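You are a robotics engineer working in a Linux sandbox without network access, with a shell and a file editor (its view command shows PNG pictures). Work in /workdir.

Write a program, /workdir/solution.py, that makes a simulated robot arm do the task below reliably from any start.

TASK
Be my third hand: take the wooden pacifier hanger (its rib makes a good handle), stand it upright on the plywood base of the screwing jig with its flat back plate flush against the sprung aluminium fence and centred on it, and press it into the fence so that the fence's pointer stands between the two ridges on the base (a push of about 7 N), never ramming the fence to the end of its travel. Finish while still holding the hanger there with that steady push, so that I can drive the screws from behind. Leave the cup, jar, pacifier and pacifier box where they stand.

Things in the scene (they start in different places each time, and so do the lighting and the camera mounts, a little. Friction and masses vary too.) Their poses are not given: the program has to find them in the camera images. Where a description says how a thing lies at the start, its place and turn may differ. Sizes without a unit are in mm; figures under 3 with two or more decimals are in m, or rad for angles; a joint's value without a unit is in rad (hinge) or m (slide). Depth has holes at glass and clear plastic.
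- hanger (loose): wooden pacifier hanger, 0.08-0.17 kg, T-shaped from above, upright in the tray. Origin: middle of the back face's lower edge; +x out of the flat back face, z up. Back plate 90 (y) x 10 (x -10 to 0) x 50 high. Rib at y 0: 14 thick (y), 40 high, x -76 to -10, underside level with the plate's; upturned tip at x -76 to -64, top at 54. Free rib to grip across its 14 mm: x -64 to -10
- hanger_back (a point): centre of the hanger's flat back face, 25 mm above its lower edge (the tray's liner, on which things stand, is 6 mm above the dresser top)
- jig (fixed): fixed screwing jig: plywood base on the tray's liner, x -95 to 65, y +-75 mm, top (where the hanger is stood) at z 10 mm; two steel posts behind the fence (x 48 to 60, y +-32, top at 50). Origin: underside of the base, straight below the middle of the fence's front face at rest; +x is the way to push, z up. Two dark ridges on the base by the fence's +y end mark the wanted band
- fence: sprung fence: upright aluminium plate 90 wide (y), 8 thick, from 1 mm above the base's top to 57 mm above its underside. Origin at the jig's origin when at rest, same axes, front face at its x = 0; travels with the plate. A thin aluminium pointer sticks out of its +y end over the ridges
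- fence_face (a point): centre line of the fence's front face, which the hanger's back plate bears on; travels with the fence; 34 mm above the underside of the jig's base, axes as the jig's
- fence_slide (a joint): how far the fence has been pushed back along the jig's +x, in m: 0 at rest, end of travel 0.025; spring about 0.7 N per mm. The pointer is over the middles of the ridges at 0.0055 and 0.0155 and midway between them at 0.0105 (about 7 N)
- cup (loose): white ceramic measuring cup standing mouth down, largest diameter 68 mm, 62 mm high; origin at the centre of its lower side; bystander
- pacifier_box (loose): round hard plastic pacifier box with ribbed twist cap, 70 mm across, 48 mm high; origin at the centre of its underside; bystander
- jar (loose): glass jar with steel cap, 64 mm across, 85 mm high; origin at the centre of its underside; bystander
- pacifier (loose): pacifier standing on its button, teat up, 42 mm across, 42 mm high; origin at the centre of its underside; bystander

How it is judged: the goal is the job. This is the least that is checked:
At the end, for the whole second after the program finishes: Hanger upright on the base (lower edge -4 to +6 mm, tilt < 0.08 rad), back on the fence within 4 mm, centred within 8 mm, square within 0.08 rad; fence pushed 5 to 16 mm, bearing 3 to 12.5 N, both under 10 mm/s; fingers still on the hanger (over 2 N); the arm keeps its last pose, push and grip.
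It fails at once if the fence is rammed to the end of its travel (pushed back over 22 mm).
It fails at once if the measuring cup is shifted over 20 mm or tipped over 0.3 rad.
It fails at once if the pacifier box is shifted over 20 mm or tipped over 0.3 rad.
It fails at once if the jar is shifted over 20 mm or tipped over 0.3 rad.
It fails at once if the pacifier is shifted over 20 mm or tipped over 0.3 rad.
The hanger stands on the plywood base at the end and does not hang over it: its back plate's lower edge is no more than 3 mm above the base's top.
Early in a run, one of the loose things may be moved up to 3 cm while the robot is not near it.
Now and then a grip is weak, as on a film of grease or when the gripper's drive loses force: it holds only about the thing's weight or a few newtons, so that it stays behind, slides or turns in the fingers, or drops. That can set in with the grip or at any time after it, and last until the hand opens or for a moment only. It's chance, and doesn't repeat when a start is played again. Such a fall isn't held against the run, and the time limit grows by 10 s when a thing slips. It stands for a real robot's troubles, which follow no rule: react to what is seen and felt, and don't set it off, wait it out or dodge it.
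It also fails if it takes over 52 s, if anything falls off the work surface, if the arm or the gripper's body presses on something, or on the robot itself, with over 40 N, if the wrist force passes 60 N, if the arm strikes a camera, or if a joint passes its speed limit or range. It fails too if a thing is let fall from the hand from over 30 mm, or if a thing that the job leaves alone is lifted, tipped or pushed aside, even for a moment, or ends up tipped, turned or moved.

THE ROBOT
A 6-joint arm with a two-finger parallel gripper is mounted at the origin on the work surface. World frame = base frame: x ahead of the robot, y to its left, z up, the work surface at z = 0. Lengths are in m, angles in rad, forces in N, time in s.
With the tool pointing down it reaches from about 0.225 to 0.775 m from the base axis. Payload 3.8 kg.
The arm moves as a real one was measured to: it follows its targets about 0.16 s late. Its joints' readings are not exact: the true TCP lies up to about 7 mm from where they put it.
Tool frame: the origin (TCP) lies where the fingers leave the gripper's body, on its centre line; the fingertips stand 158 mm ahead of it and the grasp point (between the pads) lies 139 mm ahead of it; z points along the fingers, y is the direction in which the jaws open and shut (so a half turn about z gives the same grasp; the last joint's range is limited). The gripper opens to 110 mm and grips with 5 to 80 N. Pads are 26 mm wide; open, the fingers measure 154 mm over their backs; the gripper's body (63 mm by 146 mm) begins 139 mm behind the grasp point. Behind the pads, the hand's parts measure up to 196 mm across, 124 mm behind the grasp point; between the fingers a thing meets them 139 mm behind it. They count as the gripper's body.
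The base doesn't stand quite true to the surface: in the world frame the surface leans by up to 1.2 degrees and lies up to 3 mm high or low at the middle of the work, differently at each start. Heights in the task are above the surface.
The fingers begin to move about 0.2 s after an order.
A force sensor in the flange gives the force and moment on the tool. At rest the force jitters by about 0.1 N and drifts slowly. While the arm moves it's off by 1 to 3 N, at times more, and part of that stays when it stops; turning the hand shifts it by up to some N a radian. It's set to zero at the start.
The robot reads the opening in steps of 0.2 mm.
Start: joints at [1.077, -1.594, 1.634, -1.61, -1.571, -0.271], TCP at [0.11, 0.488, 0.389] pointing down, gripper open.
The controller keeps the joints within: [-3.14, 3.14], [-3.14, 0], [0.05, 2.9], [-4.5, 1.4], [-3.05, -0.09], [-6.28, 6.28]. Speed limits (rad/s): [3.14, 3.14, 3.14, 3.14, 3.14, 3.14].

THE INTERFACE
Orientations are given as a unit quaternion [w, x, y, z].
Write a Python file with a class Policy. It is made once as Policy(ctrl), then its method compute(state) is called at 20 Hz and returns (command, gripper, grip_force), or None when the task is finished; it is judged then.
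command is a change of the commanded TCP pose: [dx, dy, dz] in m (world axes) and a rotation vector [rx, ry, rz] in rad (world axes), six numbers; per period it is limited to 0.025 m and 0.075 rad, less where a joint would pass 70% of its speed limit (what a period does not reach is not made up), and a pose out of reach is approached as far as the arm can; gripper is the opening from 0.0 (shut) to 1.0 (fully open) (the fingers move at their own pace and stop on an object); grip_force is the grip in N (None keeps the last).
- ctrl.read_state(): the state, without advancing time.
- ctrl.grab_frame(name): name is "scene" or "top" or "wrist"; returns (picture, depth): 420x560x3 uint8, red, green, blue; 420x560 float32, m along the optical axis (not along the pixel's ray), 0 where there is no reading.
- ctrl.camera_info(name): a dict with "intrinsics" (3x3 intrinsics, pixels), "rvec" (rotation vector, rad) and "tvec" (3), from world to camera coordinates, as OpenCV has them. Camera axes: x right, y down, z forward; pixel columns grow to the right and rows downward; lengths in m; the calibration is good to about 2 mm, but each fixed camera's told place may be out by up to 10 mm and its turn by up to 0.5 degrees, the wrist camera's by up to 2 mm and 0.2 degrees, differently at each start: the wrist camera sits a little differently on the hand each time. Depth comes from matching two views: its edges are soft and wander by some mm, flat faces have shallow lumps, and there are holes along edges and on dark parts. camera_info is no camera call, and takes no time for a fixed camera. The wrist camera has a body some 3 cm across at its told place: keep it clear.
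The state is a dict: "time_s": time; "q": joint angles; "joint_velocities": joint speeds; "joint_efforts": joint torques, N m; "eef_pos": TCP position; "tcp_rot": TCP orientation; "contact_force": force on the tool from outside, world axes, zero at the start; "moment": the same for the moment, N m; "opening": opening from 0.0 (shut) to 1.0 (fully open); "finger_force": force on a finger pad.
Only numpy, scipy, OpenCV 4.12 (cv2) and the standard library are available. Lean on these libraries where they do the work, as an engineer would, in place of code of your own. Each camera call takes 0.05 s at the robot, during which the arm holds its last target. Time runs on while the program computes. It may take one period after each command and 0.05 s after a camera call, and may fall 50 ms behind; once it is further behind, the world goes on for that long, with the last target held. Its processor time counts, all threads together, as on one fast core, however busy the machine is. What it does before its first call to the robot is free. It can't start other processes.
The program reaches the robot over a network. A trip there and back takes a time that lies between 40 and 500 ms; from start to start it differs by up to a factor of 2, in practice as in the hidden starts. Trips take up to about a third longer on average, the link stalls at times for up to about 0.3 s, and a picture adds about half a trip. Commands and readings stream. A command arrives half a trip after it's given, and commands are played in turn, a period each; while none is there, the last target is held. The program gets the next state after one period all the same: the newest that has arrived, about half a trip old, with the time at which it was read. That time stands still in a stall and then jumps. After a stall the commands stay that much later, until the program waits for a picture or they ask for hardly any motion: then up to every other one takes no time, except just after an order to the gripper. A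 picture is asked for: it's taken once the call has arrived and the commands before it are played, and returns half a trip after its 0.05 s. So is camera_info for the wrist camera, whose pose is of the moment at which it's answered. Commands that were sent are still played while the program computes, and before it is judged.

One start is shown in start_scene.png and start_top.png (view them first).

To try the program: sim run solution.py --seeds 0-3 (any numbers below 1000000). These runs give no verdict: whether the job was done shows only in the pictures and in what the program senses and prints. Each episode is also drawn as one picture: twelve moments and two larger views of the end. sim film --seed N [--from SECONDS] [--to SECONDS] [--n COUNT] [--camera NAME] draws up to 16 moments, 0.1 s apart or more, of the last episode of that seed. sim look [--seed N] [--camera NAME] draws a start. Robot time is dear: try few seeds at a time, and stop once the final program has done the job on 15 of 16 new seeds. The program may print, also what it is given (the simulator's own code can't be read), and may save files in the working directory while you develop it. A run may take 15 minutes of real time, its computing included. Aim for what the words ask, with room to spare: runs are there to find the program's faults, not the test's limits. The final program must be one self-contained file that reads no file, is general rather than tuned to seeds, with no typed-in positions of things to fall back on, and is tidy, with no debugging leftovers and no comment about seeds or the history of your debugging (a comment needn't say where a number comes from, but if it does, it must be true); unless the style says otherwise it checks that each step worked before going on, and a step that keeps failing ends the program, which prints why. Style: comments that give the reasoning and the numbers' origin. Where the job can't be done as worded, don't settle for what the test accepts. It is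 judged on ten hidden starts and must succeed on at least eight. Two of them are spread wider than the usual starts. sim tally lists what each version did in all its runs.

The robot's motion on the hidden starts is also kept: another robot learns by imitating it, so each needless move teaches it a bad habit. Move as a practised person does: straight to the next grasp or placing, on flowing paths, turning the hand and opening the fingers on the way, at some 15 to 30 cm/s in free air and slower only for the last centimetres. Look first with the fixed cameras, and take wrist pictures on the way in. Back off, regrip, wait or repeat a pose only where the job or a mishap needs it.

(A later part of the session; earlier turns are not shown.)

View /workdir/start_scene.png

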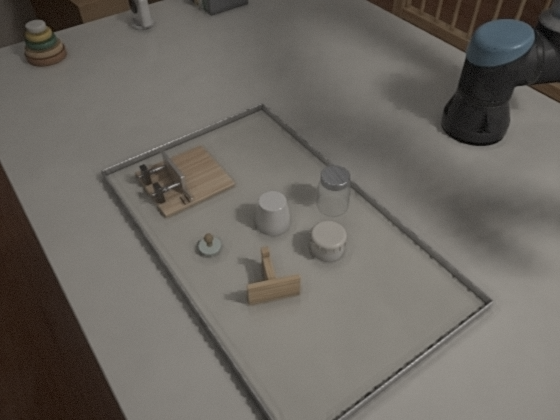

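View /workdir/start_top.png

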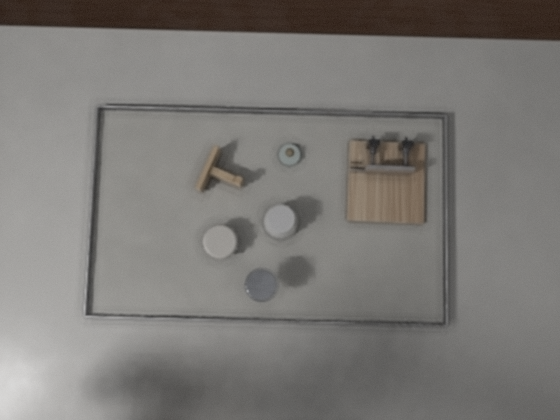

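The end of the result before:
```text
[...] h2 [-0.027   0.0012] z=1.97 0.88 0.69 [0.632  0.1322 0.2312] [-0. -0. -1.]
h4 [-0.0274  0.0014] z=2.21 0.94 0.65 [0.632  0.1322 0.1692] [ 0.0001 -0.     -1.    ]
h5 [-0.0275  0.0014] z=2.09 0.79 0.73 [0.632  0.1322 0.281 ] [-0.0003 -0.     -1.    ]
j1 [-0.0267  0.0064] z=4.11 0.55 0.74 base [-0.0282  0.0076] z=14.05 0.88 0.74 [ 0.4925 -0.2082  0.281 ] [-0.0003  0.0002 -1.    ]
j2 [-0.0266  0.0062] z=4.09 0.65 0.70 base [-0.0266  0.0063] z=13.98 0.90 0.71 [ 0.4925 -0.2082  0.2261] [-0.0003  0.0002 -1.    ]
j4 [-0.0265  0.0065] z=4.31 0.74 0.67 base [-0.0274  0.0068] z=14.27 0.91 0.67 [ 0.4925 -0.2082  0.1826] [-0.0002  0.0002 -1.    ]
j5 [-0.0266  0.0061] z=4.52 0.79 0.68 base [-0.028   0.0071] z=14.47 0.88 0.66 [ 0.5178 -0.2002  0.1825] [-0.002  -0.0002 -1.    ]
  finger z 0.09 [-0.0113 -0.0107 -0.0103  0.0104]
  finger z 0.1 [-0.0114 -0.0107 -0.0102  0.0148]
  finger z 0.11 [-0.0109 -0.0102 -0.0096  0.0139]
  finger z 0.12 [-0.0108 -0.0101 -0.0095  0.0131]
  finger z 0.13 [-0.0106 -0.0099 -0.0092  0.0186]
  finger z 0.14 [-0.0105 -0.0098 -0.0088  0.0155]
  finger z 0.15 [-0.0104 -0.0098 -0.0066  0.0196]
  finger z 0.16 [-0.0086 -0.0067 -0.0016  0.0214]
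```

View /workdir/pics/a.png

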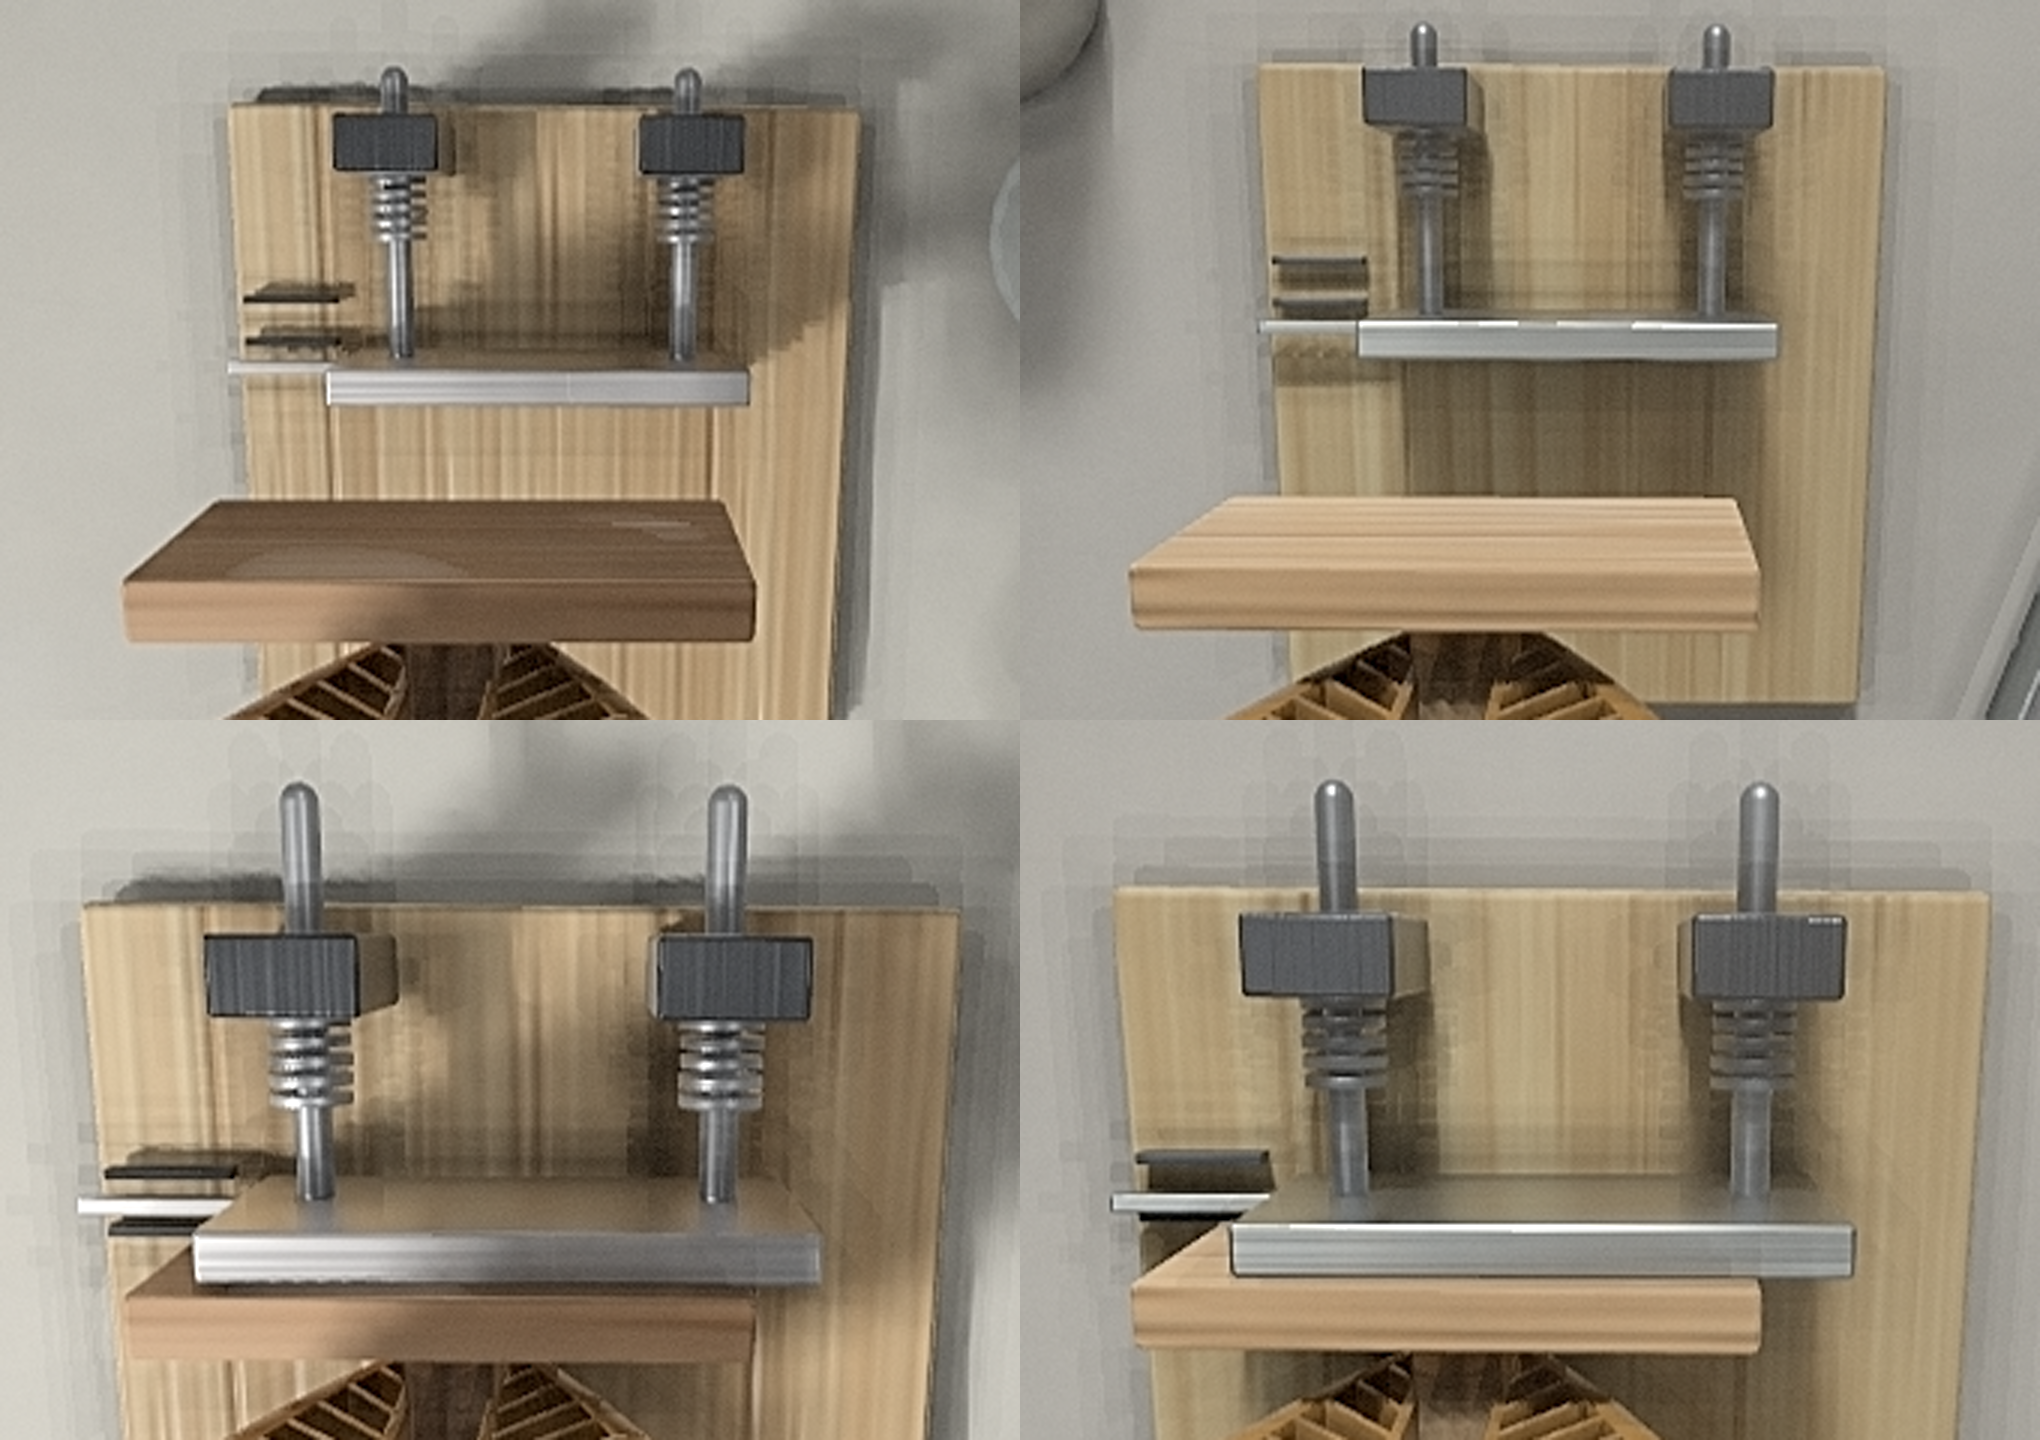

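```bash
cd /workdir; cat > dev/part1.py <<'E'
"""Third hand: stand the pacifier hanger on the jig and hold it pressed into the sprung fence.

1. The overhead camera gives the rough places of the hanger, the jig and the things in between.
2. A wrist picture on the way in gives the hanger's exact pose; the fingers take its rib.
3. A wrist picture above the jig gives the fence's pose and how the hanger sits in the fingers.
4. The hanger is set down until the base is felt, then slid into the fence.
5. A last wrist picture checks the fence's travel and the hanger's seat.

The wrist camera shares the arm's position error (up to 7 mm), so that error cancels in whatever
it measures. A hanger that slips is set down and gripped anew; one that drops is sought again.

Poses are 4x4 matrices, in the world frame unless said otherwise. Units: m, rad, N, s.
"""
import cv2
import numpy as np
from scipy.optimize import least_squares
from scipy.spatial import cKDTree
from scipy.spatial.transform import Rotation

cv2.setNumThreads(1)        # all threads' time is charged, so more of them gain nothing

# ---- Sizes from the task's description ---------------------------------------------------------
PERIOD = 0.05
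FULL_OPENING = 0.110
GRASP_DEPTH = 0.139         # TCP to grasp point
TIP_DEPTH = 0.158           # TCP to fingertips
PAD_HALF_WIDTH = 0.013
LINER_Z = 0.006
TALLEST = 0.085             # the jar
RIB_WIDTH = 0.014
PLATE_HEIGHT = 0.050
# Back plate, rib and upturned tip, each as its lower and upper corner in the hanger's frame.
HANGER_BOXES = np.array([[[-0.010, -0.045, 0.0], [0.0, 0.045, PLATE_HEIGHT]],
                         [[-0.076, -0.007, 0.0], [-0.010, 0.007, 0.040]],
                         [[-0.076, -0.007, 0.0], [-0.064, 0.007, 0.054]]])
# Here the jig's frame has its origin on the base's TOP, so that a hanger which stands centred
# against the resting fence has the very pose of the jig.
BASE_THICKNESS = 0.010
BASE_NEAR, BASE_FAR, BASE_HALF_WIDTH = -0.095, 0.065, 0.075
FENCE_TOP = 0.057 - BASE_THICKNESS
FENCE_HALF_WIDTH, FENCE_THICKNESS = 0.045, 0.008
WANTED_SLIDE = 0.0105       # pointer midway between the ridges, about 7 N

# ---- Choices -----------------------------------------------------------------------------------
# Grasp point in the hanger's frame. The boxes put the centre of mass at x = -23.5 mm, so at
# -26 mm it lies well within the pads, which stay 3 mm off the plate. At a height of 27 mm the
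# fingertips stay 8 mm above whatever the hanger stands on.
GRIP_POINT = np.array([-0.026, 0.0, 0.027])
GRIP_FORCE = 25.0           # many times the 1.7 N weight and, on two pads, ample for a 7 N push
APPROACH_OPENING = 0.044    # 15 mm beside the rib, yet the fingers stay within the plate's width
SPEED = 0.28                # top speed in free air
TURN_RATE = 1.3             # top turning rate; the interface allows 1.5
RAMP = 0.5                  # time to reach top speed
# Grasp point's height for the look at the hanger: the fingertips (19 mm lower) clear the jar by
# 25 mm, which covers the arm's error and the surface's lean.
LOOK_HEIGHT = LINER_Z + TALLEST + 0.025 + TIP_DEPTH - GRASP_DEPTH
# The hanger reaches 52 mm from the grasp point; a thing may have been moved 30 mm since the
# overhead picture, which itself may be some 20 mm out.
SWEEP_RADIUS = 0.052 + 0.030 + 0.020
HEADROOM = 0.025            # under the carried hanger, leaving room for it to sag in a weak grip
WOOD = 0.11                 # warmth (see View) measured about 0 on the liner, 0.2-0.35 on wood


class Mishap(Exception):
    """A step did not work, but the job can be taken up again."""


class GiveUp(Exception):
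    """The job cannot go on."""


# ---- Geometry ----------------------------------------------------------------------------------
def pose(rotation=np.eye(3), position=(0.0, 0.0, 0.0)):
    matrix = np.eye(4)
    matrix[:3, :3], matrix[:3, 3] = rotation, position
    return matrix


def shift(x=0.0, y=0.0, z=0.0):
    return pose(position=(x, y, z))


def turn(rotvec):
    return Rotation.from_rotvec(rotvec).as_matrix()


def planar(x, y, yaw):
    return pose(turn([0.0, 0.0, yaw]), (x, y, 0.0))


def apply(frame, points):
    return points @ frame[:3, :3].T + frame[:3, 3]


def local(frame, points):
    return (points - frame[:3, 3]) @ frame[:3, :3]


def relative(frame, other):
    return np.linalg.inv(frame) @ other


def yaw_of(frame):
    return np.arctan2(frame[1, 0], frame[0, 0])


def tilt_of(frame):
    return np.arccos(np.clip(frame[2, 2], -1.0, 1.0))


def wrap(angle):
    return (angle + np.pi) % (2 * np.pi) - np.pi


def lean(normal):
    """Rotation vector that takes the z axis to the unit vector `normal` by the shortest way."""
    axis = np.array([-normal[1], normal[0], 0.0])
    return axis * np.arctan2(np.linalg.norm(axis), normal[2]) / max(np.linalg.norm(axis), 1e-9)


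def thin(points, count):
    return points[::max(1, len(points) // count)]


# The tool in the hanger's frame. Of the two grasps half a turn apart, this one has the wrist
# camera (on the tool's -x side) beyond the back plate, where it looks down on fence and pointer;
# from the other side the fingers would hide them.
POINT_DOWN = np.diag([-1.0, 1.0, -1.0])
GRASP = pose(POINT_DOWN, GRIP_POINT + [0.0, 0.0, GRASP_DEPTH])


# ---- Seeing ------------------------------------------------------------------------------------
class View:
    """One camera frame: a world point and a 'warmth' (red over blue) for each pixel."""

    def __init__(self, frame, intrinsics, camera):
        picture, depth = frame
        self.intrinsics, self.camera = intrinsics, camera
        rows, cols = np.indices(depth.shape, dtype=np.float32)
        pixels = np.dstack([cols * depth, rows * depth, depth])
        to_world = np.c_[camera[:3, :3] @ np.linalg.inv(intrinsics), camera[:3, 3]]
        self.points = cv2.transform(pixels, to_world)
        # The floor and whatever stands above the jar (the arm, mostly) are of no interest.
        self.valid = depth > 0
        self.low = self.valid & (self.points[..., 2] > -0.04) & (self.points[..., 2] < 0.12)
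        # The liner and the dresser are grey: balancing on the greyer part of the picture takes
        # out the lamp's colour, and dividing by brightness takes out the shadows.
        colour = cv2.GaussianBlur(picture.astype(np.float32), (0, 0), 0.7)
        sample = colour[::6, ::6].reshape(-1, 3)
        redness = (sample[:, 0] - sample[:, 2]) / (sample.sum(axis=1) + 1.0)
        red, green, blue = cv2.split(colour / np.median(sample[redness <= np.median(redness)], 0))
        self.warmth = (red - blue) / ((red + green + blue) / 3 + 0.05)
        self.wood = self.warmth > WOOD

    def points_in(self, frame):
        return cv2.transform(self.points, np.linalg.inv(frame)[:3])

    def sample(self, image, points):
        """Values of a per-pixel image where an (n, m, 3) array of world points is seen."""
        seen = local(self.camera, points) @ self.intrinsics.T
        pixels = (seen[..., :2] / seen[..., 2:]).astype(np.float32)
        return cv2.remap(image, pixels, None, cv2.INTER_LINEAR, borderMode=cv2.BORDER_REPLICATE)


def fit_plane(points, tolerance):
    """Frame lying in the nearly level plane that holds most of the points, z up (RANSAC)."""
    if len(points) < 300:
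        raise Mishap("too little of the surface is in view")
    points = thin(points, 2500).astype(float)
    design, height = np.c_[points[:, :2], np.ones(len(points))], points[:, 2]
    picks = np.random.default_rng(0).integers(len(points), size=(120, 3))
    planes = (np.linalg.pinv(design[picks]) @ height[picks, None])[..., 0]
    plane = planes[(abs(design @ planes.T - height[:, None]) < tolerance).sum(axis=0).argmax()]
    for _ in range(3):
        near = abs(design @ plane - height) < 1.5 * tolerance
        plane = np.linalg.lstsq(design[near], height[near], rcond=None)[0]
    normal = np.array([-plane[0], -plane[1], 1.0])
    return pose(turn(lean(normal / np.linalg.norm(normal))), (0.0, 0.0, plane[2]))


def liner_plane(view, centre, tolerance):
    """The grey surface round `centre`; 15 cm keeps most of the lower dresser top out of it."""
    near = np.hypot(view.points[..., 0] - centre[0], view.points[..., 1] - centre[1]) < 0.15
    return fit_plane(view.points[view.low & near & ~view.wood], tolerance)


def blobs(mask, least):
    """Masks of the connected parts with at least `least` pixels, pinholes bridged."""
    closed = cv2.morphologyEx(mask.astype(np.uint8), cv2.MORPH_CLOSE, np.ones((3, 3), np.uint8))
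    count, labels, stats, _ = cv2.connectedComponentsWithStats(closed)
    return [mask & (labels == i) for i in range(1, count) if stats[i, cv2.CC_STAT_AREA] >= least]


def rectangle(points):
    """Centre, length, width and direction of the length of the least rectangle round points."""
    centre, (a, b), angle = cv2.minAreaRect(points[:, :2].astype(np.float32))
    return np.array(centre), max(a, b), min(a, b), np.radians(angle) + (np.pi / 2 if b > a else 0)


def hanger_distance(points):
    """Signed distance from the hanger's surface, for points in its frame."""
    beyond = np.maximum(HANGER_BOXES[:, 0] - points[..., None, :],
                        points[..., None, :] - HANGER_BOXES[:, 1])
    outside = np.linalg.norm(np.maximum(beyond, 0.0), axis=-1)
    return (outside + np.minimum(beyond.max(axis=-1), 0.0)).min(axis=-1)


def fit_hanger(points, guess, free, noise):
    """Fit the hanger's shape to points. `free` indexes x, y, z, roll, pitch, yaw about its grip
    point. Returns the pose and the share of points that lie on it, within twice the noise."""
    points = local(guess, thin(points, 500))

    def correction(values):
        full = np.zeros(6)
        full[free] = values
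        rotation = turn(full[3:])
        return pose(rotation, full[:3] + GRIP_POINT - rotation @ GRIP_POINT)

    fit = least_squares(lambda v: hanger_distance(local(correction(v), points)),
                        np.zeros(len(free)), loss="soft_l1", f_scale=noise / 2, max_nfev=20,
                        x_scale=np.repeat([0.002, 0.06], 3)[free], ftol=1e-3, gtol=None)
    return guess @ correction(fit.x), np.mean(abs(fit.fun) < 2 * noise)


def find_hanger(view, liner, noise, jig=None):
    """Pose of the hanger where it stands free, or None. `noise` is the depth's roughness."""
    height = view.points_in(liner)[..., 2]
    # From 22 mm up (clear of the plywood), the only wood is the hanger; fingers are above 9 cm.
    raised = view.low & view.wood & (height > 0.022) & (height < 0.080)
    if jig is not None:     # the fence and its rods mirror the plywood
        x, y, _ = cv2.split(view.points_in(jig))
        raised &= ~((x > 0) & (x < BASE_FAR) & (abs(y) < FENCE_HALF_WIDTH + 0.005))
    best, best_share = None, 0.8
    for blob in blobs(raised, 150):
        points = view.points[blob].astype(float)
        flat = local(liner, thin(points, 120))
        _, length, width, _ = rectangle(flat)
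        if not (0.06 < length < 0.13 and width > 0.035):    # the T measures 90 by 76 mm
            continue
        # Try every turn, with the points' middle over the centre of mass, then refine the best.
        support = max(0.0, np.percentile(flat[:, 2], 85) - PLATE_HEIGHT)
        guesses = [planar(*flat[:, :2].mean(axis=0), yaw) @ shift(0.021, 0.0, support)
                   for yaw in np.arange(0.0, 2 * np.pi, 0.13)]
        misses = hanger_distance(np.array([local(guess, flat) for guess in guesses]))
        guess = liner @ guesses[np.maximum(misses, 0.0).mean(axis=1).argmin()]
        found, share = fit_hanger(points, guess, [0, 1, 2, 5], noise)
        if share < 0.9:     # not standing flat, then: it may lean on something
            leaning, leaning_share = fit_hanger(points, found, [0, 1, 2, 3, 4, 5], noise)
            if leaning_share > share + 0.1:
                found, share = leaning, leaning_share
        if share > best_share:
            best, best_share = found, share
    return best


def held_hanger(view, tool, expected):
    """Pose of the hanger between the fingers, fitted to its back plate."""
    x, y, z = cv2.split(view.points_in(tool))
    # The fingers are coloured like wood, so only what lies beyond them on the camera's side
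    # counts, and only down to where the plate's lower part blurs into what is under it.
    near = (view.valid & view.wood & (x < -PAD_HALF_WIDTH - 0.001) & (x > -0.06) & (abs(y) < 0.055)
            & (z > 0.09) & (z < TIP_DEPTH + 0.035))
    return near


def find_jig(view):
    """Rough pose of the jig from the overhead camera."""
    for blob in blobs(view.low & view.wood, 1500):
        points = view.points[blob]
        level = np.median(points[:, 2])
        centre, length, width, angle = rectangle(points[abs(points[:, 2] - level) < 0.012])
        if not (0.13 < width and length < 0.19):            # the base measures 160 by 150 mm
            continue
        # Fence and posts stand on the half towards which the push goes.
        offsets = view.points[view.low & (view.points[..., 2] > level + 0.025)][:, :2] - centre
        offsets = offsets[np.linalg.norm(offsets, axis=1) < BASE_HALF_WIDTH]
        if len(offsets) < 30:
            continue
        yaw = max(angle + np.arange(4) * np.pi / 2,
                  key=lambda a: offsets.mean(axis=0) @ [np.cos(a), np.sin(a)])
        return shift(z=level) @ planar(*centre, yaw) @ shift(-(BASE_NEAR + BASE_FAR) / 2)
    return None


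def wood_edge(view, frame, start, end, outward):
    """Find the edge expected from `start` to `end` (in `frame`), where wood gives way to grey in
    the direction `outward`. Returns the points at which it shows, in `frame`."""
    steps = np.arange(-0.005, 0.005, 0.00025)
    line = np.linspace(start, end, 24)
    profiles = view.sample(view.warmth, apply(frame, line[:, None] + np.outer(steps, outward)))
    fall = profiles[:, :-6] - profiles[:, 6:]               # over 1.5 mm, about the edge's blur
    return (line + np.outer(steps[3 + fall.argmax(axis=1)], outward))[fall.max(axis=1) > WOOD / 2]


def refine_jig(view, jig):
    """Exact pose of the jig from the base's far and side edges, given it to a few mm."""
    seen, normals, distances = [], [], []
    for start, end, outward in (((BASE_FAR, -0.07, 0), (BASE_FAR, 0.07, 0), (1, 0, 0)),
                                ((0, BASE_HALF_WIDTH, 0), (0.06, BASE_HALF_WIDTH, 0), (0, 1, 0)),
                                ((0, -BASE_HALF_WIDTH, 0), (0.06, -BASE_HALF_WIDTH, 0), (0, -1, 0))):
        points = wood_edge(view, jig, start, end, outward)
        seen += list(points)
        normals += [outward] * len(points)
        distances += [np.dot(start, outward)] * len(points)
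    if len(seen) < 30:
        raise Mishap("the base's edges do not show")
    seen, normals = np.array(seen), np.array(normals)
    fit = least_squares(lambda v: (local(planar(*v), seen) * normals).sum(axis=1) - distances,
                        np.zeros(3), loss="cauchy", f_scale=0.0005, x_scale=[0.001, 0.001, 0.02],
                        gtol=None)
    return jig @ planar(*fit.x)


def measure_jig(view, rough):
    """The jig's exact pose and the fence's travel from a wrist picture; `rough` may be 3 cm out."""
    x, y, z = cv2.split(view.points_in(rough))
    on_base = (x > -0.06) & (x < BASE_FAR) & (abs(y) < BASE_HALF_WIDTH) & (abs(z) < 0.025)
    base = fit_plane(view.points[view.low & view.wood & on_base], 0.0012)
    flat = view.points_in(base)
    # The fence's top is the one grey strip of its size at its height; the posts are 7 mm lower.
    for blob in blobs(view.valid & ~view.wood & (abs(flat[..., 2] - FENCE_TOP) < 0.003), 300):
        centre, length, width, angle = rectangle(flat[blob])
        if abs(length - 2 * FENCE_HALF_WIDTH) < 0.012 and width < 2 * FENCE_THICKNESS:
            break
    else:
        raise Mishap("the fence does not show")
    heading = yaw_of(relative(base, rough))
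    yaw = heading + wrap(2 * (angle + np.pi / 2 - heading)) / 2
    fence = base @ planar(*centre, yaw) @ shift(-FENCE_THICKNESS / 2)
    # The fence may be pushed back, so it is the base's far edge that places the jig along x.
    x, y, z = cv2.split(view.points_in(fence))
    far = np.percentile(x[view.wood & (abs(z) < 0.003) & (abs(y) < 0.07) & (x > 0.02) & (x < 0.08)], 99)
    jig = refine_jig(view, fence @ shift(far - BASE_FAR))
    front = relative(jig, fence)[0, 3]
    edge = wood_edge(view, jig, (front, -0.04, FENCE_TOP), (front, 0.04, FENCE_TOP), (1, 0, 0))
    return jig, np.median(edge[:, 0]) if len(edge) > 8 else front
E
cat > dev/t1.py <<'E'
import pickle,glob,time,sys
sys.path.insert(0,'dev');from part1 import *
np.set_printoptions(precision=4,suppress=True,linewidth=200)
def cam(i): return np.linalg.inv(pose(turn(i['rvec']),i['tvec']))
def mk(fr,i): return View(fr,i['intrinsics'],cam(i))
def toolp(st): return pose(Rotation.from_quat(st['tcp_rot'],scalar_first=True).as_matrix(),st['eef_pos'])
def show(T): return None if T is None else ((T[:3,3]*1e3).round(1),Rotation.from_matrix(T[:3,:3]).as_euler('xyz').round(3))
def wire(im,v,T,boxes,col,S=3):
    for lo,hi in boxes:
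        C=np.array([[(lo,hi)[(k>>a)&1][a] for a in range(3)] for k in range(8)]);s=local(v.camera,apply(T,C))@v.intrinsics.T;p=((s[:,:2]/s[:,2:]+.5)*S-.5).round().astype(int)
        for k in range(8):
            for a in range(3):
                if not k>>a&1: cv2.line(im,tuple(map(int,p[k])),tuple(map(int,p[k|1<<a])),col,1)
if __name__=='__main__':
  for f in sorted(glob.glob('data/p*.pkl')):
    d=pickle.load(open(f,'rb'))
    for n in('top','scene'):
        t=time.time();v=mk(*d[n]);t1=time.time();J=find_jig(v);L=liner_plane(v,J[:2,3] if J is not None else (.5,0),.003);H=find_hanger(v,L,.003,J);print(n,show(J),show(H),round(t1-t,3),round(time.time()-t,3))
  out=[]
  for f in ['data/e_127.pkl','data/e_-193.pkl']:
    d=pickle.load(open(f,'rb'));J0=find_jig(mk(*d['pics']['top'][:2]));row=[]
    for n in ['h1','h2','h4','h5','j1','j2','j4','j5']:
        fr,i,st=d['pics'][n];t=time.time();v=mk(fr,i);tool=toolp(st);im=cv2.resize(fr[0][...,::-1],None,fx=3,fy=3,interpolation=cv2.INTER_CUBIC)
        if n in('h1','h2'):
            H=find_hanger(v,liner_plane(v,d['T'][:2],.0012),.001);print(n,show(H),time.time()-t);H0=H
        else:
            e=tool@np.linalg.inv(GRASP)@shift(.005)
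            if n=='h4':print('expected',show(relative(tool@np.linalg.inv(GRASP),H0)))
            m=held_hanger(v,tool,e)&(v.points_in(e)[...,2]>.012)
            H,s=fit_hanger(v.points[m],e,[0,1,2,4],.001);H6,s6=fit_hanger(v.points[m],e,[0,1,2,3,4,5],.001);print(n,show(relative(tool@np.linalg.inv(GRASP),H)),round(s,2),show(relative(tool@np.linalg.inv(GRASP),H6)),round(time.time()-t,3))
        wire(im,v,H,HANGER_BOXES,(0,255,0))
        if n[0]=='j':
            t=time.time();J,sl=measure_jig(v,J0);print('    jig',show(J),round(sl*1e3,2),show(relative(J,H)),round(time.time()-t,3))
            wire(im,v,J,[[(-.095,-.075,0),(.065,.075,0)],[(sl,-.045,0),(sl+.008,.045,.047)]],(0,0,255))
        if n in('h1','j1','j5'):row.append(im[120:960,280:1180] if n!='h1' else im[200:1040,280:1180])
    out.append(np.hstack(row))
  cv2.imwrite('pics/a.png',np.vstack(out))
E
python3 dev/t1.py
```

View /workdir/pics/a.png

```text
top (array([ 500.2, -145.2,   14.6]), array([0.   , 0.   , 0.046])) (array([662.6, 106. ,   2.8]), array([-0.001, -0.02 , -0.01 ])) 0.011 0.053
scene (array([ 501.3, -138. ,   10.5]), array([0.   , 0.   , 0.054])) (array([660.7, 111.7,   1.9]), array([-0.007, -0.018,  0.068])) 0.014 0.062
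top (array([639.3,  69.6,  22.3]), array([ 0.   ,  0.   , -0.287])) (array([ 523.2, -190. ,    3.8]), array([-0.003,  0.021, -2.316])) 0.007 0.031
scene (array([625.6,  74.5,  11. ]), array([ 0.   ,  0.   , -0.278])) (array([ 704.8, -872.9,   13.8]), array([-0.019, -0.011,  2.517])) 0.006 0.051
top (array([ 540.9, -192.3,    8.5]), array([0.   , 0.   , 0.311])) (array([618.1, 133.3,  -1.6]), array([-0.016,  0.015, -1.094])) 0.006 0.027
scene (array([ 548.2, -201.5,    9.6]), array([0.   , 0.   , 0.319])) (array([629.8, 116.4,  -3.5]), array([-0.021,  0.007, -1.028])) 0.006 0.04
top (array([622.9, 127.6,  17. ]), array([ 0.   ,  0.   , -0.345])) (array([ 576.2, -221.7,   -3.1]), array([ 0.007, -0.014,  1.605])) 0.006 0.031
scene (array([604.7, 122.9,  26.4]), array([ 0.   ,  0.   , -0.347])) (array([ 553.6, -224. ,    9.2]), array([ 0.005, -0.016,  1.703])) 0.006 0.042
top (array([ 521.9, -222.2,   -1.6]), array([ 0.   ,  0.   , -0.158])) (array([569.9, 206.2, -10. ]), array([-0.013, -0.01 ,  2.519])) 0.007 0.027
scene (array([ 526.9, -221.7,   15. ]), array([ 0.   ,  0.   , -0.141])) (array([568.4, 199.4,   7.8]), array([ 0.005, -0.006,  2.474])) 0.004 0.047
top (array([585.7, 199.1,  11.1]), array([ 0.   ,  0.   , -0.302])) (array([ 643.1, -177.8,   -4.4]), array([ 0.017, -0.002,  2.162])) 0.005 0.026
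scene (array([583.1, 196.9,  23.1]), array([ 0.   ,  0.   , -0.293])) (array([ 736. , -889.6,   47.1]), array([0.008, 0.015, 0.491])) 0.006 0.059
h1 (array([ 563.8, -240. ,    5.1]), array([ 0.011, -0.017,  1.65 ])) 0.02941155433654785
h2 (array([ 563.8, -240. ,    5. ]), array([ 0.01 , -0.017,  1.653])) 0.024853229522705078
expected (array([4.6, 1.4, 0.7]), array([ 0.01 , -0.017,  0.   ]))
h4 (array([4.8, 0.3, 0.9]), array([-0.   , -0.026,  0.   ])) 0.96 (array([4.8, 0.4, 0.9]), array([ 0.007, -0.026, -0.002])) 0.032
h5 (array([4.4, 0.3, 0.6]), array([-0.   , -0.015, -0.   ])) 0.98 (array([4.5, 0.7, 0.7]), array([ 0.012, -0.016, -0.003])) 0.028
j1 (array([4.8, 0.6, 0.8]), array([-0.   , -0.024,  0.   ])) 0.98 (array([4.7, 0.9, 0.8]), array([ 0.008, -0.023,  0.001])) 0.025
    jig (array([607.7, 122.9,  18.6]), array([ 0.01 ,  0.016, -0.357])) 0.33 (array([-9.2, 10.9, 98. ]), array([-0.011, -0.04 ,  0.015])) 0.01
j2 (array([4.7, 0.2, 0.8]), array([-0.   , -0.023, -0.   ])) 0.99 (array([4.7, 0.6, 0.8]), array([ 0.01 , -0.023, -0.002])) 0.029
    jig (array([607.8, 123.1,  18.5]), array([ 0.011,  0.018, -0.354])) 1.01 (array([-8.4,  9.8, 43.1]), array([-0.011, -0.04 ,  0.012])) 0.01
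j4 (array([6.2, 0. , 0.9]), array([-0.   , -0.052,  0.   ])) 0.79 (array([6.2, 0.3, 0.9]), array([ 0.007, -0.052,  0.004])) 0.021
    jig (array([607.8, 123. ,  18.6]), array([ 0.01 ,  0.018, -0.351])) 0.24 (array([-6.1,  9.4,  2.1]), array([-0.01, -0.07,  0.01])) 0.009
j5 (array([29.4, -3.8, 11.1]), array([-0.   , -0.608, -0.   ])) 0.73 (array([29.5, -3.9, 11.1]), array([ 0.004, -0.608, -0.004])) 0.053
    jig (array([608.2, 123. ,  18.9]), array([ 0.01 ,  0.016, -0.353])) 11.48 (array([36.6,  6. , 12.1]), array([-0.013, -0.62 ,  0.019])) 0.008
h1 (array([647.3, 106.1,   1.5]), array([-0.023,  0.014, -1.038])) 0.022348880767822266
h2 (array([647.8, 106.3,   1.9]), array([-0.023,  0.015, -1.036])) 0.021950721740722656
expected (array([ 4.4,  0.3, -1.4]), array([-0.023,  0.015, -0.002]))
h4 (array([ 4.8,  0.7, -0.9]), array([ 0.   ,  0.006, -0.   ])) 0.96 (array([ 4.8,  0.1, -0.9]), array([-0.015,  0.007,  0.001])) 0.02
h5 (array([ 4.4,  2.5, -1.1]), array([0.  , 0.02, 0.  ])) 0.98 (array([ 4.4,  2.3, -1.1]), array([-0.008,  0.021,  0.002])) 0.027
j1 (array([ 4.5,  3.1, -1.1]), array([ 0.   ,  0.018, -0.   ])) 0.97 (array([ 4.4,  2.9, -1.2]), array([-0.012,  0.02 ,  0.   ])) 0.025
    jig (array([ 539.3, -205.1,   14. ]), array([0.016, 0.025, 0.306])) 1.44 (array([-17.6,  16. ,  99.3]), array([-0.016, -0.007,  0.004])) 0.009
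j2 (array([ 4.5,  2.7, -1.1]), array([0.   , 0.017, 0.   ])) 0.97 (array([ 4.4,  2.4, -1.1]), array([-0.009,  0.018,  0.001])) 0.021
    jig (array([ 539.9, -205.1,   14. ]), array([0.014, 0.025, 0.304])) 1.15 (array([-16.8,  14.8,  44.4]), array([-0.014, -0.008,  0.006])) 0.009
j4 (array([ 5.1,  2.4, -1.1]), array([ 0.   ,  0.006, -0.   ])) 0.86 (array([ 5.1,  2.6, -1.1]), array([-0.004,  0.005,  0.005])) 0.024
    jig (array([ 540.2, -205.1,   14.2]), array([0.015, 0.025, 0.305])) 1.18 (array([-15.4,  14. ,   0.7]), array([-0.015, -0.019,  0.006])) 0.009
j5 (array([19.6, -2.2,  2.7]), array([-0.   , -0.315, -0.   ])) 0.73 (array([19.4, -2.5,  2.6]), array([-0.007, -0.309,  0.008])) 0.031
    jig (array([ 540.4, -205.1,   14.4]), array([0.014, 0.025, 0.306])) 10.65 (array([25.1,  9.7,  5.2]), array([-0.015, -0.339,  0.009])) 0.009
```

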